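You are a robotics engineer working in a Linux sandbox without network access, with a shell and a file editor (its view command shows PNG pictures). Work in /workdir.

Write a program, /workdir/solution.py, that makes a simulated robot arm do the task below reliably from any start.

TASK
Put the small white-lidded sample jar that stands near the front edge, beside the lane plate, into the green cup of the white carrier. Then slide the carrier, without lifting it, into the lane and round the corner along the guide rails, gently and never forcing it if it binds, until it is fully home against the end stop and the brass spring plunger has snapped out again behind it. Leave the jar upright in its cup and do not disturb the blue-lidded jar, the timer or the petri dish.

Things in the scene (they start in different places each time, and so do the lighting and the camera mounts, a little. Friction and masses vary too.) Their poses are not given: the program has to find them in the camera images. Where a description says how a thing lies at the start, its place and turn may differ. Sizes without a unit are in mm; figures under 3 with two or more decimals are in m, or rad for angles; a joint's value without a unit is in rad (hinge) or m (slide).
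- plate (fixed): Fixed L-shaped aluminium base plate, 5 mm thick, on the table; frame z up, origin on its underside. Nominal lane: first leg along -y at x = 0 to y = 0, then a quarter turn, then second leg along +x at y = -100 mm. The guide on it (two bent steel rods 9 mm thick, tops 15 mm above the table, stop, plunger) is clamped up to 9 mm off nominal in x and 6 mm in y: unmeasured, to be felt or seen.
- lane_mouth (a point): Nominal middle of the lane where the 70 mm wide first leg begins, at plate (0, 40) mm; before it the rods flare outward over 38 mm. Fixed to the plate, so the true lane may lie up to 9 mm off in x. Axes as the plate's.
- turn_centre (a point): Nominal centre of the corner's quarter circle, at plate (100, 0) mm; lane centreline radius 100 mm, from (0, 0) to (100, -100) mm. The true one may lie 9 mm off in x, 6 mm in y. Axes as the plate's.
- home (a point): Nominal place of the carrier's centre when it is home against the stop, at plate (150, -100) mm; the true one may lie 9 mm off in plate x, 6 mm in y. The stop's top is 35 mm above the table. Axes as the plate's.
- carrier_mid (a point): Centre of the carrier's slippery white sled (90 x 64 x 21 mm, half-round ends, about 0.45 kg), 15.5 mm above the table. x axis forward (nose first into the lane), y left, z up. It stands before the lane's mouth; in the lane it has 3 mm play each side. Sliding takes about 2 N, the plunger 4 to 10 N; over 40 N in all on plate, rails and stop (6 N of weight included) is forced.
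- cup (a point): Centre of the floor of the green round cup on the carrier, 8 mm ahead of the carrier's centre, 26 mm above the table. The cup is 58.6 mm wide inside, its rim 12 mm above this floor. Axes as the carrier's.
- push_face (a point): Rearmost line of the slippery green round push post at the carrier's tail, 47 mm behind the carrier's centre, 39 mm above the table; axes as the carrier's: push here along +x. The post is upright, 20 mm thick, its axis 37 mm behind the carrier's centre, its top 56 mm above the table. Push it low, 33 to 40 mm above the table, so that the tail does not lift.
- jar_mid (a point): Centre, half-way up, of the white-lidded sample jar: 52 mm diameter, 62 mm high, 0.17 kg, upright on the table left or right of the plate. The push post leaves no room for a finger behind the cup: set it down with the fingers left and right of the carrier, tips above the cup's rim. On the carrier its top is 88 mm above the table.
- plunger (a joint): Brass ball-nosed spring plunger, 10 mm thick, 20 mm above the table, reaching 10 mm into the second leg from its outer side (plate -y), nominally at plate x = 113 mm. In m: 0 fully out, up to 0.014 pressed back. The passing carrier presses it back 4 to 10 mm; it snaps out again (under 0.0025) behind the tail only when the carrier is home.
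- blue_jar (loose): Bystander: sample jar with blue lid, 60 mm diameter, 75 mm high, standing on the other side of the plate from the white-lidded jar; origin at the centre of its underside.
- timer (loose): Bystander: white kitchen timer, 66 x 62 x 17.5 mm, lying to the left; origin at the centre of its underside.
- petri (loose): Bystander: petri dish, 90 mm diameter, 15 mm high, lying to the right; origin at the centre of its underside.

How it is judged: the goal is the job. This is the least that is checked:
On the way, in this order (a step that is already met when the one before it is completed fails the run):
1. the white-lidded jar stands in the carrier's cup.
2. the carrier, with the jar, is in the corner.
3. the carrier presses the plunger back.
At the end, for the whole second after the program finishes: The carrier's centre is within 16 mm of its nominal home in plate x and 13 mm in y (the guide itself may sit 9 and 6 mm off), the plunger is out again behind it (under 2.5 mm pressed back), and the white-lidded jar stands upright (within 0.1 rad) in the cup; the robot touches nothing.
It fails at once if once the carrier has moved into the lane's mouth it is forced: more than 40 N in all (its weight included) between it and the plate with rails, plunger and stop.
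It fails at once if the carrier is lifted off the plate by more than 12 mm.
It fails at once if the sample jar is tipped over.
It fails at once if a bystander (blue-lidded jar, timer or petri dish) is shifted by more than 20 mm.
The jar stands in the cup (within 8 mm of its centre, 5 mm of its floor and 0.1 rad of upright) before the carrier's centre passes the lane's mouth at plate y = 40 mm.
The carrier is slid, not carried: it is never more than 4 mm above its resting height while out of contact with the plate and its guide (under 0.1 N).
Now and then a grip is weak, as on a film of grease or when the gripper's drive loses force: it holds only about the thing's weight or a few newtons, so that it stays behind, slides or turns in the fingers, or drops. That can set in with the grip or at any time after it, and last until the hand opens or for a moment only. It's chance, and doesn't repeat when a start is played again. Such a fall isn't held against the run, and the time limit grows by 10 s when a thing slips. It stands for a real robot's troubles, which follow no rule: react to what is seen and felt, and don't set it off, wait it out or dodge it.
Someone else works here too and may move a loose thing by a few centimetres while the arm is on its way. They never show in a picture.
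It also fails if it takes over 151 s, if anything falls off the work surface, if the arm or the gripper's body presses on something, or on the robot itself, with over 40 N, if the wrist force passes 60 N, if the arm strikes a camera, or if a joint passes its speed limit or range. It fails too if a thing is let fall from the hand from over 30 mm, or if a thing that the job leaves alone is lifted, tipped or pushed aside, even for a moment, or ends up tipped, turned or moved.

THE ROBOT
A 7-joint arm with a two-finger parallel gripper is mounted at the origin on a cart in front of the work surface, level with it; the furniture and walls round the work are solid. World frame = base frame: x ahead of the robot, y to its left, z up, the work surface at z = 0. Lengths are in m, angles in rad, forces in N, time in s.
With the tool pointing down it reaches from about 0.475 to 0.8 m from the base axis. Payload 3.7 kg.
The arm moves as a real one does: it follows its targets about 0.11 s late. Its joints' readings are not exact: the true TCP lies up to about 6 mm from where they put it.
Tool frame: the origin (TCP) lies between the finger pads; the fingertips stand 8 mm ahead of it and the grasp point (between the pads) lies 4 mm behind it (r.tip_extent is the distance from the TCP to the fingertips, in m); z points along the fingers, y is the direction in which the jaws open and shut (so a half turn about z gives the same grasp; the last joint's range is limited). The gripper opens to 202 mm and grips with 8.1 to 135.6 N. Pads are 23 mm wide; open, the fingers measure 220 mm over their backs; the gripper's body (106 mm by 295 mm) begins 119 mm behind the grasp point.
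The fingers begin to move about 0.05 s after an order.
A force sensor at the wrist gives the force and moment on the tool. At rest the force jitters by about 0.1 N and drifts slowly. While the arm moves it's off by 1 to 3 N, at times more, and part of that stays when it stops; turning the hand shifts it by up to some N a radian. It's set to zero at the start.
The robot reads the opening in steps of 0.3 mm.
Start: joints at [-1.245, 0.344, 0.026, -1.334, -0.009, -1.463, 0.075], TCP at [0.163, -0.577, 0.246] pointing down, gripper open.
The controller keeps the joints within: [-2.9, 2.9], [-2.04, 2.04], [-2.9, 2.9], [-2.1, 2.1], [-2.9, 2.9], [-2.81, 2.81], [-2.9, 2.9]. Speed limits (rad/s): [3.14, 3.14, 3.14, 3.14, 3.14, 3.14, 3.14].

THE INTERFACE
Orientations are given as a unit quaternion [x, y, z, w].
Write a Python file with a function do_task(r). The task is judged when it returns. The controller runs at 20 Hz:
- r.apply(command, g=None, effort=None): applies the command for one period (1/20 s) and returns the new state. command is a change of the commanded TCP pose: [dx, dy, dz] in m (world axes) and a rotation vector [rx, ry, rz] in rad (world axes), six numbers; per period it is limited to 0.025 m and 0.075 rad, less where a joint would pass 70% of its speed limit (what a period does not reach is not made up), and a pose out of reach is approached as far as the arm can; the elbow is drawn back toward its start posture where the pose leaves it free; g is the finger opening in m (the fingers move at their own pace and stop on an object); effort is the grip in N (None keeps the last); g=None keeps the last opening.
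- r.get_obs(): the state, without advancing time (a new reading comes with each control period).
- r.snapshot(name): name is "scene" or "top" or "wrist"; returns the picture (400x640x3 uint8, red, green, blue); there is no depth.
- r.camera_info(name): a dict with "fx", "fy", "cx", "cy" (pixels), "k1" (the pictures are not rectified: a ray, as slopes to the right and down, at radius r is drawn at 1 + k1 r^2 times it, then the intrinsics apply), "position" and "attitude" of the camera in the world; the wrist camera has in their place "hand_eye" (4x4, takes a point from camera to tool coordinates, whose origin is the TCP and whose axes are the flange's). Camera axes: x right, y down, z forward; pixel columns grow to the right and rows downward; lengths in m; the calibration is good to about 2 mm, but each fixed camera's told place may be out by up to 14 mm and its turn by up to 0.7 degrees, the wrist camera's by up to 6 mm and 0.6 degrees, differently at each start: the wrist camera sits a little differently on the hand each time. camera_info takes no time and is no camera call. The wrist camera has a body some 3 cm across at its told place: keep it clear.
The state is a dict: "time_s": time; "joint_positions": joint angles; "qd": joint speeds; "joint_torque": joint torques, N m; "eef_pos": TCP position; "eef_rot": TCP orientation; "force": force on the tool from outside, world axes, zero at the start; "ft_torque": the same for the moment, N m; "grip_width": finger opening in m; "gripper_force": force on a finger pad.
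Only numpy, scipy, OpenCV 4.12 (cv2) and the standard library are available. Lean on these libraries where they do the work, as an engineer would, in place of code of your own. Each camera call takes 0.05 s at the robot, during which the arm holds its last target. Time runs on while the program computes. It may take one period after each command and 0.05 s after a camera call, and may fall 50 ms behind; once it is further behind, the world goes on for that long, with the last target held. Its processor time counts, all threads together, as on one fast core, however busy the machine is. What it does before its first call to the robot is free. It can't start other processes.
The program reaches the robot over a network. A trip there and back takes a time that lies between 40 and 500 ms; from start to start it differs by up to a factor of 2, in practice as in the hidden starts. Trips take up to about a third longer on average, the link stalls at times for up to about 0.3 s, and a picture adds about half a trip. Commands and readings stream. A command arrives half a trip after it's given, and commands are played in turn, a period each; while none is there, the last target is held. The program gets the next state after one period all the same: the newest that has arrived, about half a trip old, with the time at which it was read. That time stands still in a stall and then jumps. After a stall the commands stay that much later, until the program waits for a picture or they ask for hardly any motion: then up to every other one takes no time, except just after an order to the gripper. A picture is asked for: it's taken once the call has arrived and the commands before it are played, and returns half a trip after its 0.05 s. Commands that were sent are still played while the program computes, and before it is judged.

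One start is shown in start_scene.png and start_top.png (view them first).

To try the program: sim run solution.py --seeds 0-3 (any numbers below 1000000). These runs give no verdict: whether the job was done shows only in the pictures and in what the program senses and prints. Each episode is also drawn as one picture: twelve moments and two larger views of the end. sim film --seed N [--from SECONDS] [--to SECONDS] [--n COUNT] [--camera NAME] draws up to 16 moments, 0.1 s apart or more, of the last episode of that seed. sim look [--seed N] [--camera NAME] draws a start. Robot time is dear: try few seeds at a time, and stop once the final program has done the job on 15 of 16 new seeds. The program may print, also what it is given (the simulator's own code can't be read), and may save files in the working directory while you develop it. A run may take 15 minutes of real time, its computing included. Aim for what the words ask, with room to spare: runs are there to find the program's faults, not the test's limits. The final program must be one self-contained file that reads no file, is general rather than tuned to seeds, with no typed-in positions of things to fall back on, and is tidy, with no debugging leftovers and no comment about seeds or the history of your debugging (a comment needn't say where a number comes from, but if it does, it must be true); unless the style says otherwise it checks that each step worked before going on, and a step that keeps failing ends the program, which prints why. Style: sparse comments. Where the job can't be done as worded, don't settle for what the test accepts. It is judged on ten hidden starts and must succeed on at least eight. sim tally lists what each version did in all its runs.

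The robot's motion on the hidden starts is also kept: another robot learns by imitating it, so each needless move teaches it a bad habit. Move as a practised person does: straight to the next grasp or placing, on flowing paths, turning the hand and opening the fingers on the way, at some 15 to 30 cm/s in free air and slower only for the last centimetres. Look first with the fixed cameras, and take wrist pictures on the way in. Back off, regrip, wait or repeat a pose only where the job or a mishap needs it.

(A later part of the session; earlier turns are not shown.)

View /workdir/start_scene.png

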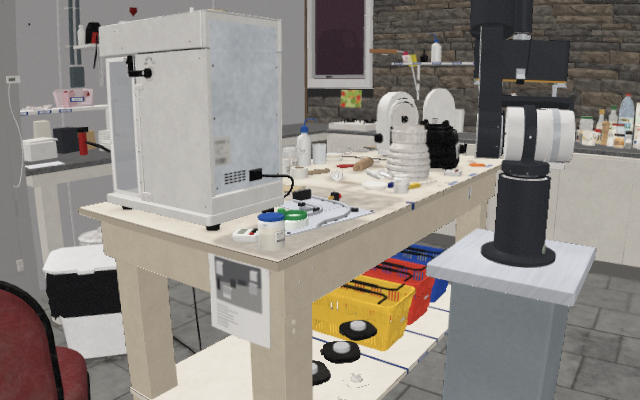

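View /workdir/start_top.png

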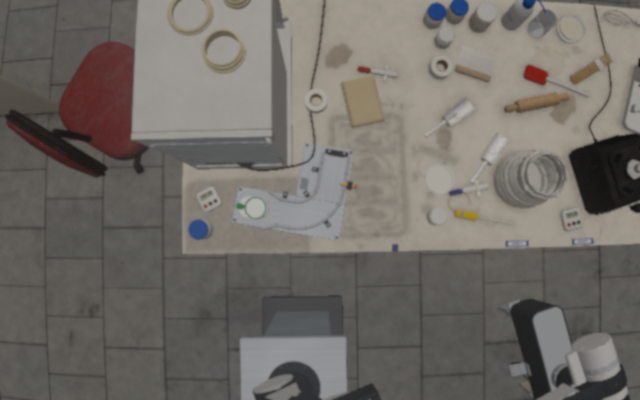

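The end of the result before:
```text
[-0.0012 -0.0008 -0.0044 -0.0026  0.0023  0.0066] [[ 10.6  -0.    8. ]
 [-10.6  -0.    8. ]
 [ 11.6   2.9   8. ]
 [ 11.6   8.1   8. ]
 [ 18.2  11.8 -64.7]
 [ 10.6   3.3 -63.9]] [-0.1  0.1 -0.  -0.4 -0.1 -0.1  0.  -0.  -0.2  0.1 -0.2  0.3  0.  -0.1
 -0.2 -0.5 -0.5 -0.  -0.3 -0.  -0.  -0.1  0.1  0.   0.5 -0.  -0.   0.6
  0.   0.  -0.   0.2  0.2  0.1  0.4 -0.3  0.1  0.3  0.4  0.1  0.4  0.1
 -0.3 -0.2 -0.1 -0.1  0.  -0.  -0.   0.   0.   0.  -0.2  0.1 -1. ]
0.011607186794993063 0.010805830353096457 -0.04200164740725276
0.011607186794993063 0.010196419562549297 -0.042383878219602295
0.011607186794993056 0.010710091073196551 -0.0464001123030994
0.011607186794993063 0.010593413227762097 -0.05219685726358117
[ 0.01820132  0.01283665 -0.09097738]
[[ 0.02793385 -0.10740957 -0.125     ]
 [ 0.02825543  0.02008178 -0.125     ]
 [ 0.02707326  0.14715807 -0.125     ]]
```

```bash
cd /workdir; cat > vis.py <<'E'
"""Put the white-lidded jar in the carrier's cup, then slide the carrier home along its lane.

A tall cabinet stands close behind the carrier and the gripper's body is 295 mm wide, so the
jaws are kept along the lane: the jar is held high enough for the fingers to clear the push post.
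"""
from collections import namedtuple

import cv2
import numpy as np
from scipy.interpolate import BSpline, CubicHermiteSpline
from scipy.ndimage import gaussian_filter1d
from scipy.optimize import least_squares
from scipy.spatial.transform import Rotation, Slerp

cv2.setNumThreads(1)

JAR_RADIUS, JAR_HEIGHT = 0.026, 0.062
CUP_AHEAD, CUP_INNER, CUP_OUTER, CUP_FLOOR, CUP_RIM = 0.008, 0.0293, 0.0323, 0.026, 0.038
POST_BEHIND, POST_RADIUS, POST_TOP = 0.037, 0.010, 0.056
NOSE, TAIL = 0.045, 0.047
MOUTH, TURN_RADIUS, LAST_LEG = 0.040, 0.100, 0.050
HOME = np.pi / 2 * TURN_RADIUS + LAST_LEG
ROD_OFFSET, ROD_RADIUS, ROD_Z = 0.0395, 0.0045, 0.0105
FLARE_LENGTH, FLARE_WIDTH = 0.038, 0.016
PLUNGER_TIP = np.array([0.113, -0.125, 0.020])

# Outline of one finger in the tool frame, in mm, y measured from its pad.
FINGER_EDGES = 1e-3 * np.array([
    [[10.6, 0, 8], [0, 0, 8]], [[0, 0, 8], [-10.6, 0, 8]],
    [[11.6, 2.9, 8], [11.6, 8.1, 8]], [[11.6, 8.1, 8], [11.6, 10.4, -40]],
    [[18.2, 7.5, -64.7], [18.2, 11.8, -64.7]], [[18.2, 11.8, -64.7], [18.2, 12.8, -88]]])
BODY_EDGE = 1e-3 * np.array([[27.8, -80, -125], [27.8, 120, -125]])

UP = np.array([0.0, 0.0, 1.0])


class Failure(Exception):
    pass


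# ---------------------------------------------------------------- geometry

def direction(angle):
    return np.stack([np.cos(angle), np.sin(angle), np.zeros_like(angle)], -1)


def unit(v):
    return v / np.linalg.norm(v, axis=-1, keepdims=True)


def wrap(angle):
    return (angle + np.pi) % (2 * np.pi) - np.pi


class Frame(namedtuple("Frame", "origin yaw")):
    """An upright frame whose origin lies on the table."""

    def to_world(self, points):
        return Rotation.from_rotvec(self.yaw * UP).apply(points) + self.origin

    def to_local(self, points):
        return Rotation.from_rotvec(-self.yaw * UP).apply(points - self.origin)


def lane(s):
    """Centreline point and heading in the guide's frame, s metres past the start of the corner."""
    turn = np.clip(s / TURN_RADIUS, 0, np.pi / 2)
    heading = turn - np.pi / 2
    point = TURN_RADIUS * ([1, 0, 0] - direction(turn))
    return point + np.expand_dims(s - turn * TURN_RADIUS, -1) * direction(heading), heading


def rod_axes(s):
    point, heading = lane(s)
    offset = ROD_OFFSET + np.maximum(-MOUTH - s, 0) * FLARE_WIDTH / FLARE_LENGTH
    side = offset[:, None] * direction(heading + np.pi / 2)
    return np.vstack([point + side, point - side])


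ROD_STATIONS = np.arange(-MOUTH - FLARE_LENGTH + 0.003, HOME + NOSE, 0.005)
RODS = rod_axes(ROD_STATIONS)
ROD_TANGENTS = unit(rod_axes(ROD_STATIONS + 1e-4) - RODS)


# ---------------------------------------------------------------- vision

class View(namedtuple("View", "image info rot pos")):
    """A picture with the pose of its camera."""

    def project(self, points):
        i = self.info
        local = (points - self.pos) @ self.rot
        slope = local[..., :2] / local[..., 2:]
        slope = slope * (1 + i["k1"] * np.minimum((slope ** 2).sum(-1, keepdims=True), 2))
        return slope * [i["fx"], i["fy"]] + [i["cx"], i["cy"]]

    def sample(self, pixels):
        return cv2.remap(self.image, pixels.astype(np.float32), None, cv2.INTER_LINEAR,
                         borderMode=cv2.BORDER_REPLICATE)

    def plan(self, centre, half_x, half_y, step):
        """The picture resampled on a level grid round `centre`, and the grid's points."""
        nx, ny = round(half_x / step), round(half_y / step)
        grid = np.mgrid[-nx:nx + 1, -ny:ny + 1, :1][..., 0].transpose(1, 2, 0) * step + centre
        return self.sample(self.project(grid)), grid

    def moved(self, shift, turn, pivot):
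        turn = Rotation.from_rotvec(turn).as_matrix()
        return self._replace(rot=turn @ self.rot, pos=pivot + turn @ (self.pos - pivot) + shift)


def peak(score):
    return np.unravel_index(np.argmax(score), score.shape)


def fit_outline(model, spread, reaches, bright_outside=False):
    """Fit model(x) -> (view, points, tangents) to the picture's edges, starting at x = 0.

    Returns x and the share of the points in view that lie on an edge."""
    x = np.zeros(len(spread))
    for reach in reaches:
        view, points, tangents = model(x)
        pixels = view.project(points)
        normals = unit(view.project(points + 1e-4 * tangents) - pixels)[:, ::-1] * [-1, 1]
        offsets = np.arange(-reach - 1, reach + 1.1, 0.25)
        profiles = view.sample(pixels[:, None] + offsets[:, None] * normals[:, None])
        slope = 4 * gaussian_filter1d(profiles, 2, axis=1, order=1, mode="nearest")
        slope = slope[..., 0] if bright_outside else np.abs(slope).mean(-1)
        best = np.argmax(slope * np.exp(-0.5 * (offsets / (reach + 1)) ** 2), axis=1)
        seen = ((pixels > 3) & (pixels < np.array(view.image.shape[1::-1]) - 4)).all(1)
        weight = seen * np.clip(slope[np.arange(len(best)), best] / 6 - 0.4, 0, 1)
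        edges = pixels + offsets[best, None] * normals

        def misfit(x):
            view, points, _ = model(x)
            return ((view.project(points) - edges) * normals).sum(1)

        x = least_squares(lambda x: np.r_[weight * misfit(x), 0.5 * x / spread], x, x_scale=spread,
                          loss="cauchy", f_scale=0.7, max_nfev=6, ftol=1e-3).x
    return x, np.sum((np.abs(misfit(x)) < 1) & (weight > 0.2)) / max(seen.sum(), 1)


def hand_outline(opening):
    along = np.linspace(0.15, 0.85, 6)[:, None, None]
    ends = FINGER_EDGES + [0, opening / 2, 0]
    ends = np.concatenate([ends, ends * [1, -1, 1], [BODY_EDGE, BODY_EDGE + [0, 0.014, 0]]])
    points = ends[:, 0] + along * (ends[:, 1] - ends[:, 0])
    return points.reshape(-1, 3), np.tile(unit(ends[:, 1] - ends[:, 0]), (len(along), 1))


def calibrate_on_fingers(view, opening):
    """Correct a wrist view, posed in the tool frame, by where it shows the hand."""
    points, tangents = hand_outline(opening)
    normals = unit(view.project(points + 1e-4 * tangents) - view.project(points))[:, ::-1] * [-1, 1]
    shifts = np.mgrid[-9:10, -9:10, -6:7:2].reshape(3, -1).T * 1e-3
    pixels = view.project(points - shifts[:, None])
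    contrast = np.abs(view.sample(pixels + normals) - view.sample(pixels - normals)).sum(-1)
    shift = shifts[np.argmax((contrast / (contrast + 90)).sum(1))]

    def model(x):
        return view.moved(shift + x[:3], x[3:], view.pos), points, tangents

    x, share = fit_outline(model, np.repeat([0.004, 0.004], 3), (2, 1.5))
    return model(x)[0] if share > 0.6 else None


def greenness(image):
    red, green, blue = np.moveaxis(image, -1, 0)
    return np.clip((green - np.maximum(red, blue)) / (green + 20), 0, 0.25)


def spot_carrier(view, near, half_x, half_y):
    """Rough frame of the carrier, from its green cup and post."""
    step = 0.002
    plan, grid = view.plan(near + CUP_RIM * UP, half_x, half_y, step)
    radius = np.hypot(*np.mgrid[-22:23, -22:23]) * step
    ring = np.abs(radius - (CUP_INNER + CUP_OUTER) / 2) < 0.003
    rest = ~ring & (radius < 0.044)
    score = cv2.filter2D(greenness(plan), -1, ring / ring.sum() - rest / rest.sum())
    cup = grid[peak(score)] - CUP_RIM * UP
    yaws = np.radians(np.arange(-180, 180))
    posts = cup + POST_TOP * UP - np.linspace(0.042, 0.054, 5)[:, None, None] * direction(yaws)
    post = gaussian_filter1d(greenness(view.sample(view.project(posts))).mean(0), 8, mode="wrap")
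    if score.max() < 0.015 or post.max() < 0.08:
        return None
    yaw = yaws[post.argmax()]
    return Frame(cup - CUP_AHEAD * direction(yaw), yaw)


def fit_carrier(view, rough):
    out = direction(np.linspace(0, 2 * np.pi, 48, endpoint=False))
    walls = [(CUP_AHEAD, CUP_OUTER, CUP_RIM, 1), (CUP_AHEAD, CUP_INNER, CUP_RIM, -1),
             (-POST_BEHIND, POST_RADIUS, POST_TOP, 1)]

    def frame(x):
        return Frame(rough.origin + [x[0], x[1], 0], rough.yaw + x[2])

    def model(x):
        points, tangents = [], []
        for ahead, radius, top, facing in walls:
            sight = rough.to_world([ahead, 0, 0]) + radius * out - view.pos
            height = np.where(facing * (sight * out).sum(1) > 0, top, CUP_FLOOR)
            points.append(frame(x).to_world([ahead, 0, 0]) + radius * out + height[:, None] * UP)
            tangents.append(facing * np.cross(UP, out))
        return view, np.vstack(points), np.vstack(tangents)

    x, share = fit_outline(model, np.array([0.01, 0.01, 0.2]), (5, 2, 1.5), bright_outside=True)
    return frame(x) if share > 0.4 else None


def spot_guide(view, carrier):
    """Rough frame of the guide: the pair of dark lines ahead of the carrier."""
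    step, half = 0.003, 64
    middle = (RODS.min(0) + RODS.max(0)) / 2
    near = carrier.to_world([0.15, 0.07, ROD_Z])
    plan, grid = view.plan(near, half * step + 0.09, half * step + 0.09, step)
    dark = cv2.morphologyEx(plan.mean(2), cv2.MORPH_BLACKHAT, np.ones((6, 6)))
    dark = dark / (dark + 15)
    found = []
    for yaw in carrier.yaw + np.pi / 2 + np.arange(-0.36, 0.37, 0.03):
        rods = Frame(np.zeros(3), yaw).to_world(RODS - middle)[:, 1::-1] / step + half
        template = np.zeros((2 * half + 1, 2 * half + 1), np.float32)
        cv2.polylines(template, np.round(rods).astype(np.int32).reshape(2, -1, 2), False, 1)
        template = cv2.GaussianBlur(template, (0, 0), 1) - cv2.GaussianBlur(template, (0, 0), 3)
        score = cv2.matchTemplate(dark, template, cv2.TM_CCORR)
        found.append((score.max(), yaw, grid[half:, half:][peak(score)]))
    _, yaw, centre = max(found, key=lambda item: item[0])
    return Frame(Frame(centre - ROD_Z * UP, yaw).to_world(-middle), wrap(yaw))


def fit_guide(view, rough, tcp):
    """The guide's frame from the rods' edges, and the view levelled on it about the TCP."""
    def unpack(x):
        return Frame(rough.origin + x[:3], rough.yaw + x[3]), view.moved(0, [x[4], x[5], 0], tcp)

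    def model(x):
        guide, levelled = unpack(x)
        axes = guide.to_world(RODS + ROD_Z * UP)
        along = guide.to_world(ROD_TANGENTS) - guide.origin
        side = ROD_RADIUS * unit(np.cross(along, levelled.pos - axes))
        return levelled, np.vstack([axes + side, axes - side]), np.vstack([along, -along])

    spread = np.array([0.02, 0.02, 0.005, 0.05, 0.003, 0.003])
    x, share = fit_outline(model, spread, (6, 3, 1.5, 1.5), bright_outside=True)
    return unpack(x) if share > 0.4 else (None, view)


def lid_scores(view, near, half_x, half_y, step):
    """How much each place looks like the middle of a plain pale disc of the lid's size."""
    plan, grid = view.plan(near + JAR_HEIGHT * UP, half_x, half_y, step)
    plan = cv2.GaussianBlur(plan, (0, 0), 0.8)
    gx, gy = (cv2.Sobel(plan, -1, *order, scale=1 / 8) for order in ((0, 1), (1, 0)))
    energy = (gx ** 2 + gy ** 2).mean(2)
    norm = energy + 2
    n = round(JAR_RADIUS / step) + 4
    x, y = np.mgrid[-n:n + 1, -n:n + 1] * step
    radius, angle = np.hypot(x, y), np.arctan2(y, x)
    ring = np.exp(-0.5 * ((radius - JAR_RADIUS) / step) ** 2)
    ring /= ring.sum()
    disc = (radius < JAR_RADIUS - 0.008) / np.sum(radius < JAR_RADIUS - 0.008)
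    score = (cv2.filter2D((gx ** 2 - gy ** 2).mean(2) / norm, -1, ring * np.cos(2 * angle))
             + cv2.filter2D(2 * (gx * gy).mean(2) / norm, -1, ring * np.sin(2 * angle))
             - cv2.filter2D(energy / (energy + 10), -1, disc))
    colour = cv2.filter2D(plan, -1, disc)
    pale = (colour.min(2) > 0.7 * colour.max(2)) & (colour.mean(2) > 0.85 * np.median(plan))
    return score * pale, grid - JAR_HEIGHT * UP


def spot_jar(view, carrier, guide):
    """Rough place of the jar's foot, in the strip of table to either side of the first leg."""
    score, grid = lid_scores(view, guide.origin, 0.14, 0.52, 0.002)
    score[np.linalg.norm(grid - carrier.origin, axis=2) < 0.04] = 0
    return grid[peak(score)] if score.max() > 0.25 else None


def fit_jar(view, near, within):
    """The jar's foot, from the rim of its lid."""
    score, grid = lid_scores(view, near, within + 0.03, within + 0.03, 0.001)
    score[np.linalg.norm(grid - near, axis=2) > within] = 0
    if score.max() < 0.25:
        return None
    rough = grid[peak(score)]
    out = direction(np.linspace(0, 2 * np.pi, 90, endpoint=False))
    rim = rough + JAR_HEIGHT * UP + JAR_RADIUS * out
    x, _ = fit_outline(lambda x: (view, rim + [*x, 0], np.cross(UP, out)), np.full(2, 0.003), (1.5, 1))
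    return rough + [*x, 0]
E
cat > t4.py <<'E'
from vis import *
import vis,pickle,time
from u import Cam
def V(im,i,o=None):
    c=Cam(i,o); return View(im.astype(np.float32),i,c.R,c.p)
D=pickle.load(open('d/s_504070.pkl','rb')); out=[]
for s in range(40):
    im=cv2.imread(f'tops/{s}.png'); v=V(im[...,::-1],D['top'][1]); t=time.process_time()
    c=spot_carrier(v,np.array([.6,0,0]),.2,.4); g=spot_guide(v,c); j=spot_jar(v,c,g); t=time.process_time()-t
    sc,gr=lid_scores(v,g.origin,.14,.52,.002); sc[np.linalg.norm(gr-c.origin,axis=2)<.04]=0; a=sc.max(); sc[np.linalg.norm(gr-j,axis=2)<.02]=0
    print(s,c.origin.round(3),round(g.yaw,2),g.to_local(c.origin).round(3),round(c.yaw+np.pi/2-g.yaw,2),j.round(3),'%.2f %.2f t %.2f'%(a,sc.max(),t))
    for p in v.project(np.vstack([g.to_world(RODS[::3]+.01*UP),c.to_world([-.037,0,.056])])).round().astype(int): im[p[1],p[0]]=(0,0,255)
    cv2.circle(im,v.project(j+.062*UP).round().astype(int),2,(0,0,255),-1)
    out.append(im[125:275,160:500])
cv2.imwrite('m.png',np.vstack([np.hstack(out[i:i+5]) for i in range(0,40,5)]))
D,L=pickle.load(open('d/p1.pkl','rb')); W=[d for d in D if d[0]=='wrist']
fo=vis.fit_outline
def f2(*a,**k):
    t=time.process_time(); x,s=fo(*a,**k); print('   fit',(x*1e3).round(1),round(s,2),round(time.process_time()-t,3)); return x,s
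vis.fit_outline=f2
for k in (1,5,6,7):
    _,im,i,o=W[k]; H=i['hand_eye']; h=calibrate_on_fingers(View(im.astype(np.float32),i,H[:3,:3],H[:3,3]),o['grip_width']); print(h.pos-H[:3,3])
    R=Rotation.from_quat(o['eef_rot']).as_matrix(); v=h._replace(rot=R@h.rot,pos=o['eef_pos']+R@h.pos)
    c=spot_carrier(v,np.array([.55,.07,0]),.1,.1); g,v=fit_guide(v,spot_guide(v,c),o['eef_pos']); print(g,g.to_world([.15,-.1,0]))
    c=fit_carrier(v,Frame(np.r_[c.origin[:2],g.origin[2]],c.yaw)); print(c)
    if k>5: print(fit_jar(v,np.array([.5,.22,g.origin[2]]),.06))
E
python3 t4.py
```

View /workdir/m.png

```text
0 [ 0.564 -0.03   0.   ] -0.16 [0.1   0.087 0.   ] -0.03 [0.492 0.19  0.   ] 0.83 0.26 t 0.14
1 [0.536 0.082 0.   ] 0.04 [-0.035  0.09   0.   ] -0.06 [ 0.559 -0.247  0.   ] 0.81 0.34 t 0.13
2 [0.563 0.108 0.   ] -0.01 [0.011 0.09  0.   ] -0.15 [0.518 0.242 0.   ] 0.77 0.34 t 0.14
3 [0.519 0.098 0.   ] -0.48 [0.062 0.04  0.   ] 0.36 [ 0.566 -0.307  0.   ] 0.61 0.34 t 0.12
4 [0.55  0.102 0.   ] -0.33 [-0.028  0.083  0.   ] 0.12 [0.484 0.268 0.   ] 0.90 0.35 t 0.14
5 [ 0.536 -0.     0.   ] -0.08 [0.061 0.187 0.   ] 0.03 [0.494 0.21  0.   ] 0.87 0.43 t 0.13
6 [ 0.558 -0.024  0.   ] -0.41 [0.041 0.145 0.   ] 0.18 [0.507 0.209 0.   ] 0.85 0.28 t 0.13
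7 [ 0.577 -0.02   0.   ] -0.37 [0.031 0.191 0.   ] 0.21 [0.528 0.327 0.   ] 0.51 0.35 t 0.13
8 [0.516 0.052 0.   ] -0.22 [0.059 0.053 0.   ] 0.24 [0.495 0.285 0.   ] 0.83 0.41 t 0.12
9 [0.496 0.084 0.   ] -0.03 [-0.026  0.115  0.   ] 0.03 [ 0.573 -0.34   0.   ] 0.56 0.35 t 0.14
10 [0.543 0.124 0.   ] 0.09 [0.083 0.155 0.   ] -0.21 [ 0.504 -0.315  0.   ] 0.54 0.29 t 0.13
11 [ 0.542 -0.016  0.   ] -0.2 [0.076 0.151 0.   ] -0.06 [0.503 0.229 0.   ] 0.84 0.35 t 0.11
12 [0.563 0.02  0.   ] -0.53 [-0.028  0.201  0.   ] 0.36 [0.523 0.179 0.   ] 0.84 0.33 t 0.11
13 [ 0.561 -0.028  0.   ] -0.19 [-0.024  0.046  0.   ] 0.12 [0.518 0.142 0.   ] 0.86 0.33 t 0.11
14 [0.468 0.028 0.   ] -0.16 [0.024 0.026 0.   ] 0.21 [0.5  0.21 0.  ] 0.85 0.37 t 0.12
15 [ 0.575 -0.036  0.   ] -0.52 [0.024 0.022 0.   ] 0.36 [0.514 0.173 0.   ] 0.91 0.34 t 0.12
16 [0.581 0.07  0.   ] 0.06 [-0.031  0.082  0.   ] -0.15 [ 0.719 -0.032  0.   ] 0.44 0.40 t 0.12
17 [0.562 0.048 0.   ] -0.55 [-0.02   0.207  0.   ] 0.36 [0.523 0.203 0.   ] 0.87 0.26 t 0.12
18 [0.566 0.006 0.   ] -0.1 [0.085 0.215 0.   ] -0.18 [0.482 0.112 0.   ] 0.80 0.37 t 0.11
19 [ 0.549 -0.016  0.   ] -0.35 [0.085 0.046 0.   ] 0.21 [0.499 0.268 0.   ] 0.81 0.40 t 0.12
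20 [0.547 0.008 0.   ] -0.43 [-0.013  0.199  0.   ] 0.36 [0.475 0.216 0.   ] 0.86 0.29 t 0.11
21 [0.572 0.12  0.   ] 0.15 [0.155 0.179 0.   ] -0.36 [0.5   0.252 0.   ] 0.88 0.37 t 0.11
22 [0.53  0.016 0.   ] 0.07 [0.066 0.029 0.   ] -0.09 [0.502 0.156 0.   ] 0.84 0.36 t 0.11
23 [0.574 0.056 0.   ] 0.01 [0.109 0.132 0.   ] -0.24 [ 0.507 -0.3    0.   ] 0.60 0.30 t 0.11
24 [ 0.54 -0.04  0.  ] -0.24 [0.064 0.047 0.   ] 0.24 [ 0.544 -0.42   0.   ] 0.52 0.39 t 0.12
25 [ 0.56  -0.008  0.   ] -0.22 [0.048 0.208 0.   ] 0.03 [0.499 0.174 0.   ] 0.85 0.41 t 0.12
26 [0.503 0.114 0.   ] -0.03 [0.043 0.06  0.   ] -0.06 [ 0.536 -0.266  0.   ] 0.80 0.31 t 0.12
27 [0.593 0.142 0.   ] 0.18 [0.129 0.106 0.   ] -0.27 [ 0.495 -0.401  0.   ] 0.35 0.32 t 0.11
28 [0.579 0.082 0.   ] 0.04 [0.12  0.153 0.   ] -0.21 [0.491 0.295 0.   ] 0.88 0.32 t 0.12
29 [0.544 0.12  0.   ] -0.11 [-0.042  0.125  0.   ] -0.12 [0.491 0.297 0.   ] 0.77 0.33 t 0.12
30 [0.513 0.018 0.   ] -0.22 [0.003 0.17  0.   ] 0.15 [0.546 0.215 0.   ] 0.85 0.31 t 0.12
31 [ 0.535 -0.018  0.   ] -0.1 [0.053 0.189 0.   ] -0.06 [0.498 0.303 0.   ] 0.66 0.30 t 0.12
32 [0.555 0.004 0.   ] -0.1 [0.083 0.195 0.   ] -0.06 [ 0.526 -0.332  0.   ] 0.55 0.28 t 0.12
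33 [ 0.527 -0.044  0.   ] -0.17 [0.062 0.126 0.   ] -0.0 [0.493 0.219 0.   ] 0.86 0.29 t 0.12
34 [0.559 0.002 0.   ] 0.06 [0.071 0.024 0.   ] 0.03 [ 0.516 -0.324  0.   ] 0.52 0.26 t 0.13
35 [ 0.501 -0.     0.   ] -0.13 [0.029 0.136 0.   ] 0.27 [0.517 0.161 0.   ] 0.82 0.30 t 0.13
36 [ 0.511 -0.014  0.   ] -0.29 [0.018 0.195 0.   ] 0.12 [0.533 0.185 0.   ] 0.89 0.36 t 0.13
37 [0.503 0.112 0.   ] -0.24 [-0.045  0.08   0.   ] 0.12 [ 0.462 -0.331  0.   ] 0.51 0.35 t 0.13
38 [ 0.522 -0.014  0.   ] -0.26 [0.068 0.033 0.   ] 0.21 [0.546 0.25  0.   ] 0.89 0.32 t 0.13
39 [0.539 0.096 0.   ] -0.21 [0.047 0.091 0.   ] 0.12 [ 0.496 -0.422  0.   ] 0.51 0.39 t 0.14
   fit [-0.4  0.5 -0.9 -1.2  3.2  6.4] 0.99 0.008
[-0.00140567 -0.00054437 -0.00488453]
   fit [ 6.2 -4.4  2.7 24.8  0.1  0.4] 0.11 0.037
/workdir/vis.py:218: RuntimeWarning: divide by zero encountered in divide
  dark = dark / (dark + 15)
Traceback (most recent call last):
  File "/workdir/t4.py", line 24, in <module>
    c=spot_carrier(v,np.array([.55,.07,0]),.1,.1); g,v=fit_guide(v,spot_guide(v,c),o['eef_pos']); print(g,g.to_world([.15,-.1,0]))
                                                                                                          ^^^^^^^^^^
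AttributeError: 'NoneType' object has no attribute 'to_world'
```

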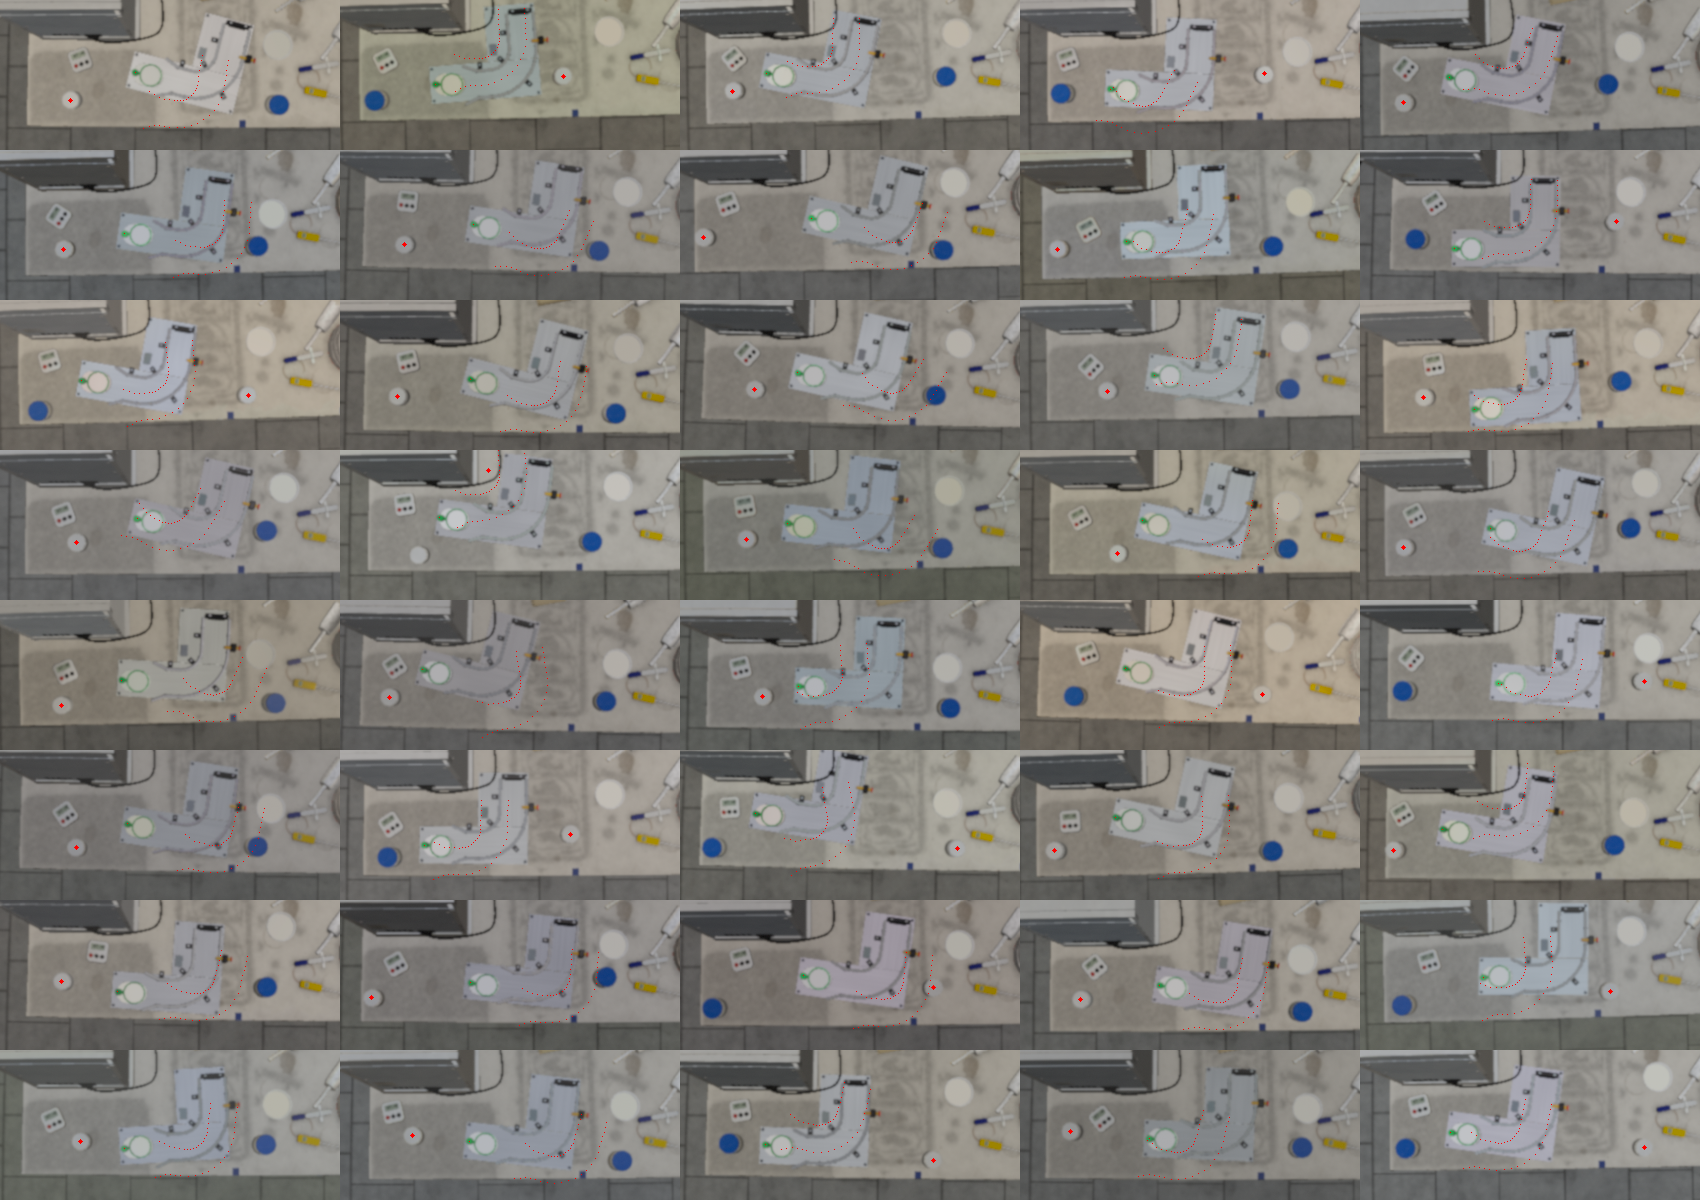

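```bash
cd /workdir; python3 - <<'E'
s=open('vis.py').read()
s=s.replace("np.ones((6, 6))","np.ones((7, 7))")
s=s.replace("""             - cv2.filter2D(energy / (energy + 10), -1, disc))
""","""             - cv2.filter2D(gx.mean(2) / np.sqrt(norm), -1, ring * np.cos(angle))
             - cv2.filter2D(gy.mean(2) / np.sqrt(norm), -1, ring * np.sin(angle))) / 2
    score -= cv2.filter2D(energy / (energy + 10), -1, disc)
""").replace("energy + 2\n","energy + 1\n")
s=s.replace("guide.origin, 0.14, 0.52","guide.origin, 0.17, 0.52")
open('vis.py','w').write(s)
E
sed -i 's/g.origin,.14/g.origin,.17/' t4.py; python3 t4.py
```

```text
0 [ 0.564 -0.03   0.   ] -0.25 [-0.004  0.118  0.   ] 0.06 [0.493 0.191 0.   ] 0.87 0.45 t 0.17
1 [0.536 0.082 0.   ] 0.07 [0.004 0.121 0.   ] -0.09 [ 0.559 -0.247  0.   ] 0.86 0.49 t 0.16
2 [0.563 0.108 0.   ] -0.22 [-0.006  0.111  0.   ] 0.06 [0.519 0.242 0.   ] 0.83 0.47 t 0.16
3 [0.519 0.098 0.   ] -0.03 [0.007 0.12  0.   ] -0.09 [ 0.564 -0.308  0.   ] 0.70 0.41 t 0.17
4 [0.55  0.102 0.   ] -0.21 [-0.001  0.121  0.   ] -0.0 [0.484 0.27  0.   ] 0.93 0.44 t 0.15
5 [ 0.536 -0.     0.   ] -0.14 [0.007 0.117 0.   ] 0.09 [0.493 0.211 0.   ] 0.90 0.57 t 0.16
6 [ 0.558 -0.024  0.   ] -0.14 [-0.004  0.118  0.   ] -0.09 [0.508 0.21  0.   ] 0.90 0.42 t 0.16
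7 [ 0.577 -0.02   0.   ] -0.22 [0.004 0.119 0.   ] 0.06 [0.527 0.328 0.   ] 0.93 0.53 t 0.17
8 [0.516 0.052 0.   ] 0.05 [-0.005  0.12   0.   ] -0.03 [0.495 0.286 0.   ] 0.87 0.49 t 0.16
9 [0.496 0.084 0.   ] 0.0 [0.002 0.118 0.   ] -0.0 [ 0.572 -0.34   0.   ] 0.66 0.43 t 0.14
10 [0.543 0.124 0.   ] -0.21 [-0.004  0.122  0.   ] 0.09 [ 0.505 -0.316  0.   ] 0.56 0.42 t 0.15
11 [ 0.542 -0.016  0.   ] -0.26 [0.006 0.116 0.   ] -0.0 [0.502 0.229 0.   ] 0.88 0.50 t 0.15
12 [0.563 0.02  0.   ] -0.2 [0.005 0.124 0.   ] 0.03 [0.523 0.18  0.   ] 0.89 0.47 t 0.16
13 [ 0.561 -0.028  0.   ] -0.16 [0.007 0.111 0.   ] 0.09 [0.518 0.143 0.   ] 0.91 0.48 t 0.16
14 [0.468 0.028 0.   ] 0.05 [-0.     0.124  0.   ] -0.0 [0.498 0.21  0.   ] 0.89 0.47 t 0.16
15 [ 0.575 -0.036  0.   ] -0.25 [-0.001  0.12   0.   ] 0.09 [0.513 0.173 0.   ] 0.94 0.43 t 0.16
16 [0.581 0.07  0.   ] 0.15 [-0.052  0.101  0.   ] -0.24 [ 0.718 -0.03   0.   ] 0.53 0.43 t 0.15
17 [0.562 0.048 0.   ] -0.1 [0.007 0.126 0.   ] -0.09 [0.524 0.203 0.   ] 0.91 0.41 t 0.16
18 [0.566 0.006 0.   ] -0.22 [-0.009  0.118  0.   ] -0.06 [0.481 0.113 0.   ] 0.84 0.53 t 0.15
19 [ 0.549 -0.016  0.   ] -0.23 [0.004 0.112 0.   ] 0.09 [0.499 0.268 0.   ] 0.87 0.50 t 0.15
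20 [0.547 0.008 0.   ] -0.04 [-0.002  0.129  0.   ] -0.03 [0.476 0.215 0.   ] 0.92 0.41 t 0.17
21 [0.572 0.12  0.   ] -0.24 [-0.001  0.11   0.   ] 0.03 [0.5   0.252 0.   ] 0.93 0.44 t 0.16
22 [0.53  0.016 0.   ] -0.05 [0.004 0.116 0.   ] 0.03 [0.501 0.156 0.   ] 0.89 0.49 t 0.15
23 [0.574 0.056 0.   ] -0.26 [-0.007  0.112  0.   ] 0.03 [ 0.508 -0.298  0.   ] 0.69 0.43 t 0.13
24 [ 0.54 -0.04  0.  ] -0.06 [0.005 0.12  0.   ] 0.06 [ 0.546 -0.42   0.   ] 0.65 0.43 t 0.14
25 [ 0.56  -0.008  0.   ] -0.16 [0.016 0.122 0.   ] -0.03 [0.5   0.174 0.   ] 0.90 0.53 t 0.15
26 [0.503 0.114 0.   ] -0.03 [-0.006  0.112  0.   ] -0.06 [ 0.536 -0.266  0.   ] 0.86 0.43 t 0.16
27 [0.593 0.142 0.   ] 0.0 [0.007 0.129 0.   ] -0.09 [ 0.64  -0.366  0.   ] 0.42 0.40 t 0.14
28 [0.579 0.082 0.   ] -0.29 [0.004 0.118 0.   ] 0.12 [0.491 0.296 0.   ] 0.91 0.43 t 0.15
29 [0.544 0.12  0.   ] -0.2 [0.001 0.119 0.   ] -0.03 [0.492 0.297 0.   ] 0.84 0.43 t 0.13
30 [0.513 0.018 0.   ] -0.04 [-0.005  0.113  0.   ] -0.03 [0.547 0.214 0.   ] 0.88 0.48 t 0.17
31 [ 0.535 -0.018  0.   ] -0.13 [-0.007  0.112  0.   ] -0.03 [0.498 0.302 0.   ] 0.89 0.48 t 0.15
32 [0.555 0.004 0.   ] -0.13 [0.001 0.116 0.   ] -0.03 [ 0.525 -0.333  0.   ] 0.68 0.43 t 0.17
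33 [ 0.527 -0.044  0.   ] -0.17 [-0.001  0.121  0.   ] -0.0 [0.494 0.219 0.   ] 0.90 0.43 t 0.15
34 [0.559 0.002 0.   ] -0.0 [0.004 0.12  0.   ] 0.09 [ 0.517 -0.324  0.   ] 0.64 0.40 t 0.14
35 [ 0.501 -0.     0.   ] 0.02 [0.003 0.126 0.   ] 0.12 [0.516 0.162 0.   ] 0.89 0.44 t 0.15
36 [ 0.511 -0.014  0.   ] -0.14 [-0.005  0.118  0.   ] -0.03 [0.533 0.186 0.   ] 0.93 0.49 t 0.14
37 [0.503 0.112 0.   ] -0.03 [0.007 0.117 0.   ] -0.09 [ 0.462 -0.331  0.   ] 0.62 0.42 t 0.14
38 [ 0.522 -0.014  0.   ] -0.08 [-0.009  0.124  0.   ] 0.03 [0.547 0.249 0.   ] 0.93 0.44 t 0.15
39 [0.539 0.096 0.   ] -0.15 [-0.007  0.114  0.   ] 0.06 [ 0.496 -0.421  0.   ] 0.66 0.43 t 0.14
   fit [-0.4  0.5 -0.9 -1.2  3.2  6.4] 0.99 0.011
[-0.00140567 -0.00054437 -0.00488453]
   fit [-0.6 -3.6 -0.6 43.1 -0.1 -0.1] 0.88 0.031
Frame(origin=array([ 0.5320447 , -0.04250511, -0.0006238 ]), yaw=np.float64(-0.22632889349826837)) [ 6.55779059e-01 -1.73615023e-01 -6.23799181e-04]
   fit [-0.3  5.3  1.2] 0.83 0.022
Frame(origin=array([ 0.55940589,  0.07515441, -0.0006238 ]), yaw=np.float64(-1.778993318898688))
   fit [-0.3  0.4 -0.9 -1.2  2.8  5.9] 0.99 0.009
[-0.00133778 -0.00061959 -0.00491167]
   fit [ -0.3   0.1   0.2 -15.8  -1.6   0.8] 0.84 0.028
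Frame(origin=array([ 5.32489372e-01, -4.33554191e-02,  2.28461972e-04]), yaw=np.float64(-0.2252076120988035)) [ 6.56370663e-01 -1.74326506e-01  2.28461972e-04]
   fit [ 0.2  1.9 -0.4] 0.69 0.019
Frame(origin=array([5.59872451e-01, 7.37254960e-02, 2.28461972e-04]), yaw=np.float64(-1.7806516691769265))
   fit [-0.5  0.3 -0.9 -1.5  3.7  5.9] 0.96 0.009
[-0.00146383 -0.00067003 -0.00490185]
   fit [-1.3 -2.5 -0.7  2.4  0.1  3.5] 0.8 0.034
Frame(origin=array([ 0.53261997, -0.04356115, -0.00074863]), yaw=np.float64(-0.22451993015699184)) [ 0.65659129 -0.17444702 -0.00074863]
   fit [ 0.3  0.4 11.6] 0.95 0.016
Frame(origin=array([ 0.56005483,  0.07418451, -0.00074863]), yaw=np.float64(-1.7861284508841007))
   fit [ 1.9 -0.3] 0.8 0.006
[ 0.49788722  0.2387152  -0.00074863]
   fit [-0.3  0.4 -1.1 -1.1  3.   6. ] 0.99 0.009
[-0.00131191 -0.00057296 -0.00510183]
   fit [-0.1 -6.1 -1.1 40.4  1.5  1.8] 0.87 0.035
Frame(origin=array([ 0.5337162 , -0.04388934, -0.00111273]), yaw=np.float64(-0.2241145276491664)) [ 0.65774058 -0.17472494 -0.00111273]
   fit [ -0.4  -2.  -37.5] 0.84 0.022
Frame(origin=array([ 0.56097553,  0.07387302, -0.00111273]), yaw=np.float64(-1.7827903218005838))
   fit [ 0.7 -1.2] 0.91 0.007
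[ 0.49967414  0.23983526 -0.00111273]
```

```bash
cd /workdir; cat > t5.py <<'E'
from vis import *
import pickle
from u import Cam
D=pickle.load(open('d/s_504070.pkl','rb')); c=Cam(D['top'][1]); out=[]
for s,p in [(27,(.495,-.401)),(27,(.64,-.366)),(10,(.505,-.316)),(37,(.462,-.331)),(34,(.517,-.324)),(39,(.496,-.421)),(24,(.546,-.42)),(9,(.572,-.34)),(23,(.508,-.298)),(32,(.525,-.333))]:
    v=View(cv2.imread(f'tops/{s}.png').astype(np.float32),D['top'][1],c.R,c.p); o=v.plan(np.r_[p,.062],.06,.06,.0004)[0][::-1,::-1]; out.append((o-np.median(o))*2.5+128)
cv2.imwrite('m.png',np.vstack([np.hstack(out[i:i+5]) for i in (0,5)]))
E
python3 t5.py
```

View /workdir/m.png

```text
[ WARN:0@0.996] global loadsave.cpp:1063 imwrite_ Unsupported depth image for selected encoder is fallbacked to CV_8U.
```

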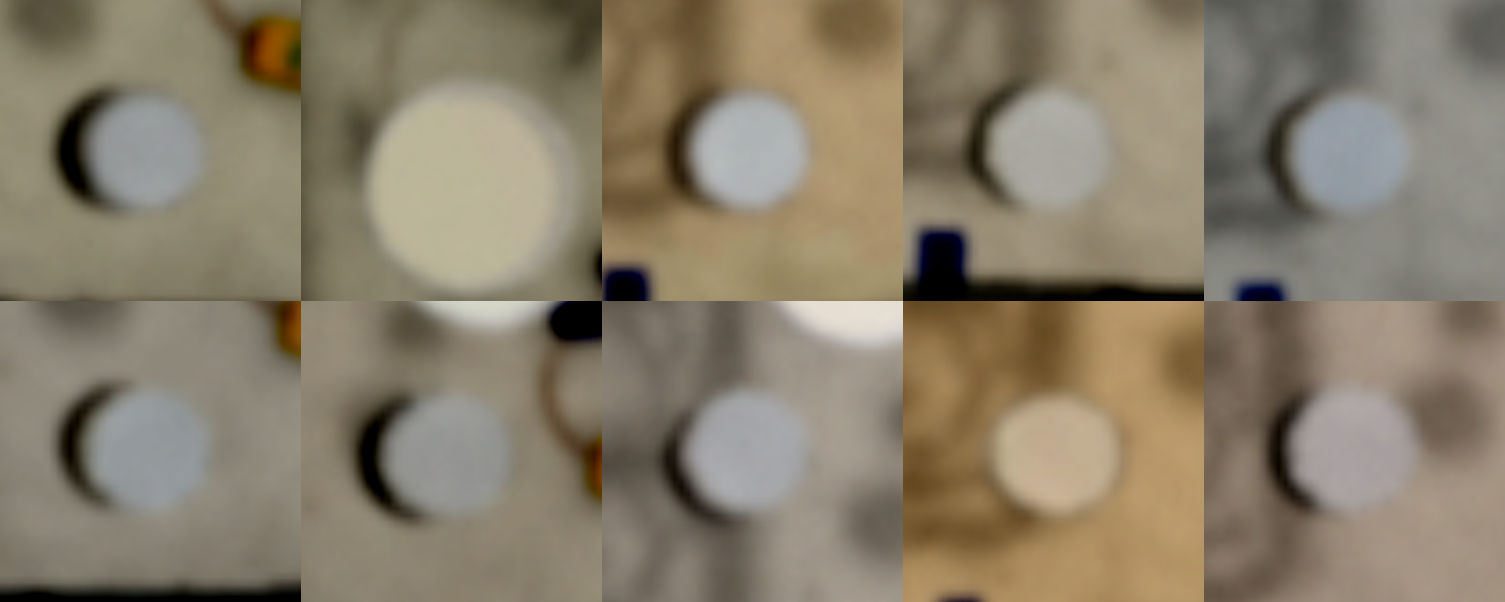

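```bash
cd /workdir; python3 - <<'E'
s=open('vis.py').read()
a=s.index("def lid_scores")
s=s[:a]+'''def lid_scores(view, near, half_x, half_y, step):
    """How much each place looks like the middle of a plain pale disc of the lid's size."""
    plan, grid = view.plan(near + JAR_HEIGHT * UP, half_x, half_y, step)
    blue = cv2.GaussianBlur(plan[..., 2], (0, 0), 0.8)
    gx, gy = np.gradient(blue)
    energy = gx ** 2 + gy ** 2
    gx, gy = gx / np.sqrt(energy + 0.1), gy / np.sqrt(energy + 0.1)
    score = np.zeros_like(blue)
    spokes = direction(np.linspace(0, 2 * np.pi, 36, endpoint=False))[:, :2].astype(np.float32)
    for out in spokes:
        inward = cv2.pow(np.maximum(-gx * out[0] - gy * out[1], 0.1), 12)
        score += np.roll(inward, -np.round(out * LID_RADIUS / step).astype(int), (0, 1)) / len(spokes)
    middle = (2 * round(0.012 / step) + 1,) * 2
    score -= cv2.blur(energy / (energy + 30), middle)
    colour = cv2.blur(plan, middle)
    pale = (colour.min(2) > 0.7 * colour.max(2)) & (colour.mean(2) > 0.85 * np.median(plan))
    return score * pale, grid - JAR_HEIGHT * UP


def spot_jar(view, carrier):
    """Rough place of the jar's foot, in the strip of table to either side of the carrier."""
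    score, grid = lid_scores(view, carrier.origin, 0.19, 0.62, 0.002)
    score[np.linalg.norm(grid - carrier.origin, axis=2) < 0.04] = 0
    return grid[peak(score)] if score.max() > 0.3 else None


def fit_jar(view, near, within):
    """The jar's foot, from the rim of its lid."""
    score, grid = lid_scores(view, near, within + 0.03, within + 0.03, 0.001)
    score[np.linalg.norm(grid - near, axis=2) > within] = 0
    if score.max() < 0.25:
        return None
    rough = grid[peak(score)]
    out = direction(np.linspace(0, 2 * np.pi, 90, endpoint=False))
    rim = rough + JAR_HEIGHT * UP + LID_RADIUS * out
    x, _ = fit_outline(lambda x: (view, rim + [*x, 0], np.cross(UP, out)), np.full(2, 0.003), (1.5, 1))
    return rough + [*x, 0]
'''
s=s.replace("JAR_RADIUS, JAR_HEIGHT = 0.026, 0.062","JAR_RADIUS, JAR_HEIGHT, LID_RADIUS = 0.026, 0.062, 0.0248")
s=s.replace("""    dark = cv2.morphologyEx(plan.mean(2), cv2.MORPH_BLACKHAT, np.ones((7, 7)))
    dark = dark / (dark + 15)
""","""    grey = plan.mean(2)
    dark = cv2.morphologyEx(grey, cv2.MORPH_BLACKHAT, np.ones((7, 7)))
    black = cv2.erode(grey, np.ones((5, 5))) < 0.4 * (grey + dark)
    dark = dark / (dark + 15) * ~black
""").replace("half * step + 0.09, half * step + 0.09","half * step + 0.07, half * step + 0.07")
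open('vis.py','w').write(s)
E
sed -i 's/g.origin,.17,.52/c.origin,.19,.62/; s/spot_jar(v,c,g)/spot_jar(v,c)/' t4.py; python3 t4.py | cut -c1-130
```

```text
0 [ 0.564 -0.03   0.   ] -0.28 [-0.009  0.115  0.   ] 0.09 [0.492 0.192 0.   ] 0.95 0.43 t 0.14
1 [0.536 0.082 0.   ] 0.07 [0.004 0.121 0.   ] -0.09 [ 0.56  -0.246  0.   ] 0.95 0.36 t 0.14
2 [0.563 0.108 0.   ] -0.22 [-0.006  0.111  0.   ] 0.06 [0.519 0.242 0.   ] 0.94 0.37 t 0.11
3 [0.519 0.098 0.   ] -0.03 [0.007 0.12  0.   ] -0.09 [ 0.563 -0.308  0.   ] 0.92 0.39 t 0.10
4 [0.55  0.102 0.   ] -0.21 [-0.001  0.121  0.   ] -0.0 [0.484 0.27  0.   ] 0.96 0.38 t 0.10
5 [ 0.536 -0.     0.   ] -0.14 [0.007 0.117 0.   ] 0.09 [0.494 0.21  0.   ] 0.95 0.40 t 0.12
6 [ 0.558 -0.024  0.   ] -0.14 [-0.004  0.118  0.   ] -0.09 [0.508 0.21  0.   ] 0.96 0.39 t 0.12
7 [ 0.577 -0.02   0.   ] -0.22 [0.004 0.119 0.   ] 0.06 [0.529 0.328 0.   ] 0.92 0.41 t 0.12
8 [0.516 0.052 0.   ] 0.05 [-0.005  0.12   0.   ] -0.03 [0.496 0.286 0.   ] 0.95 0.37 t 0.11
9 [0.496 0.084 0.   ] 0.0 [0.002 0.118 0.   ] -0.0 [ 0.572 -0.338  0.   ] 0.80 0.35 t 0.12
10 [0.543 0.124 0.   ] -0.21 [-0.004  0.122  0.   ] 0.09 [ 0.505 -0.316  0.   ] 0.91 0.40 t 0.11
11 [ 0.542 -0.016  0.   ] -0.26 [0.006 0.116 0.   ] -0.0 [0.502 0.23  0.   ] 0.95 0.42 t 0.13
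12 [0.563 0.02  0.   ] -0.2 [0.005 0.124 0.   ] 0.03 [0.523 0.178 0.   ] 0.95 0.41 t 0.12
13 [ 0.561 -0.028  0.   ] -0.16 [0.007 0.111 0.   ] 0.09 [0.519 0.144 0.   ] 0.96 0.37 t 0.12
14 [0.468 0.028 0.   ] 0.05 [-0.     0.124  0.   ] -0.0 [0.5  0.21 0.  ] 0.96 0.35 t 0.13
15 [ 0.575 -0.036  0.   ] -0.25 [-0.001  0.12   0.   ] 0.09 [0.513 0.174 0.   ] 0.96 0.35 t 0.13
16 [0.581 0.07  0.   ] -0.09 [0.007 0.133 0.   ] -0.0 [0.477 0.168 0.   ] 0.94 0.43 t 0.13
17 [0.562 0.048 0.   ] -0.1 [0.007 0.126 0.   ] -0.09 [0.524 0.204 0.   ] 0.96 0.40 t 0.11
18 [0.566 0.006 0.   ] -0.22 [-0.009  0.118  0.   ] -0.06 [0.482 0.114 0.   ] 0.96 0.41 t 0.12
19 [ 0.549 -0.016  0.   ] -0.23 [0.004 0.112 0.   ] 0.09 [0.499 0.268 0.   ] 0.96 0.42 t 0.12
20 [0.547 0.008 0.   ] -0.04 [-0.002  0.129  0.   ] -0.03 [0.477 0.216 0.   ] 0.90 0.38 t 0.10
21 [0.572 0.12  0.   ] -0.24 [-0.001  0.11   0.   ] 0.03 [0.5   0.252 0.   ] 0.96 0.36 t 0.11
22 [0.53  0.016 0.   ] 0.01 [0.01  0.123 0.   ] -0.03 [0.502 0.156 0.   ] 0.94 0.40 t 0.13
23 [0.574 0.056 0.   ] -0.26 [-0.007  0.112  0.   ] 0.03 [ 0.506 -0.3    0.   ] 0.82 0.41 t 0.12
24 [ 0.54 -0.04  0.  ] -0.06 [0.005 0.12  0.   ] 0.06 [ 0.546 -0.42   0.   ] 0.79 0.39 t 0.11
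25 [ 0.56  -0.008  0.   ] -0.16 [0.016 0.122 0.   ] -0.03 [0.5   0.176 0.   ] 0.95 0.43 t 0.13
26 [0.503 0.114 0.   ] -0.03 [-0.006  0.112  0.   ] -0.06 [ 0.537 -0.266  0.   ] 0.93 0.35 t 0.12
27 [0.593 0.142 0.   ] -0.15 [-0.01   0.113  0.   ] 0.06 [ 0.495 -0.4    0.   ] 0.76 0.33 t 0.12
28 [0.579 0.082 0.   ] -0.29 [0.004 0.118 0.   ] 0.12 [0.491 0.296 0.   ] 0.97 0.42 t 0.12
29 [0.544 0.12  0.   ] -0.2 [0.001 0.119 0.   ] -0.03 [0.492 0.298 0.   ] 0.89 0.35 t 0.12
30 [0.513 0.018 0.   ] -0.04 [-0.005  0.113  0.   ] -0.03 [0.547 0.216 0.   ] 0.95 0.38 t 0.12
31 [ 0.535 -0.018  0.   ] -0.1 [-0.003  0.118  0.   ] -0.06 [0.497 0.304 0.   ] 0.92 0.36 t 0.13
32 [0.555 0.004 0.   ] -0.13 [0.001 0.116 0.   ] -0.03 [ 0.525 -0.334  0.   ] 0.80 0.39 t 0.13
33 [ 0.527 -0.044  0.   ] -0.17 [-0.001  0.121  0.   ] -0.0 [0.493 0.218 0.   ] 0.96 0.35 t 0.12
34 [0.559 0.002 0.   ] -0.0 [0.004 0.12  0.   ] 0.09 [ 0.515 -0.324  0.   ] 0.82 0.37 t 0.12
35 [ 0.501 -0.     0.   ] 0.02 [0.003 0.126 0.   ] 0.12 [0.517 0.162 0.   ] 0.96 0.35 t 0.11
36 [ 0.511 -0.014  0.   ] -0.14 [-0.005  0.118  0.   ] -0.03 [0.533 0.186 0.   ] 0.95 0.36 t 0.11
37 [0.503 0.112 0.   ] -0.03 [0.007 0.117 0.   ] -0.09 [ 0.463 -0.33   0.   ] 0.82 0.35 t 0.10
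38 [ 0.522 -0.014  0.   ] -0.08 [-0.009  0.124  0.   ] 0.03 [0.546 0.25  0.   ] 0.96 0.37 t 0.11
39 [0.539 0.096 0.   ] -0.15 [-0.007  0.114  0.   ] 0.06 [ 0.497 -0.422  0.   ] 0.78 0.41 t 0.10
   fit [-0.4  0.5 -0.9 -1.2  3.2  6.4] 0.99 0.019
[-0.00140567 -0.00054437 -0.00488453]
   fit [-0.6 -3.6 -0.6 43.1 -0.1 -0.1] 0.88 0.033
Frame(origin=array([ 0.5320447 , -0.04250511, -0.0006238 ]), yaw=np.float64(-0.22632889349826837)) [ 6.55779059e-01 -1.73615023e-0
   fit [-0.3  5.3  1.2] 0.83 0.024
Frame(origin=array([ 0.55940589,  0.07515441, -0.0006238 ]), yaw=np.float64(-1.778993318898688))
   fit [-0.3  0.4 -0.9 -1.2  2.8  5.9] 0.99 0.014
[-0.00133778 -0.00061959 -0.00491167]
   fit [-0.2 -6.4  0.2 43.9 -1.6  0.6] 0.85 0.036
Frame(origin=array([ 5.32497202e-01, -4.33318554e-02,  2.38048762e-04]), yaw=np.float64(-0.225494833002711)) [ 6.56340871e-01 -1.7
   fit [ 0.3  1.9 -6.4] 0.69 0.023
Frame(origin=array([5.59940593e-01, 7.36870493e-02, 2.38048762e-04]), yaw=np.float64(-1.7866217481582898))
   fit [-0.5  0.3 -0.9 -1.5  3.7  5.9] 0.96 0.01
[-0.00146383 -0.00067003 -0.00490185]
   fit [ 0.2 -7.3 -0.8 32.3 -0.1  3.9] 0.8 0.043
Frame(origin=array([ 0.53257779, -0.04358786, -0.00075211]), yaw=np.float64(-0.22461336057562276)) [ 0.65653689 -0.17448531 -0.000
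   fit [ 0.2  0.3 10.8] 0.94 0.022
Frame(origin=array([ 0.56002976,  0.07414066, -0.00075211]), yaw=np.float64(-1.7869089309608712))
   fit [ 0.4 -1. ] 0.98 0.006
[ 0.49842962  0.24002277 -0.00075211]
   fit [-0.3  0.4 -1.1 -1.1  3.   6. ] 0.99 0.011
[-0.00131191 -0.00057296 -0.00510183]
   fit [-0.  -3.3 -1.2 40.3  1.6  1.6] 0.88 0.039
Frame(origin=array([ 0.53375006, -0.04400677, -0.00123977]), yaw=np.float64(-0.22422297806804453)) [ 0.65776025 -0.17485581 -0.001
   fit [ -0.4  -2.1 -36.9] 0.83 0.028
Frame(origin=array([ 0.56099448,  0.07381669, -0.00123977]), yaw=np.float64(-1.782250901142193))
   fit [-0.8  0.9] 0.83 0.011
[ 0.49921363  0.24088176 -0.00123977]
```

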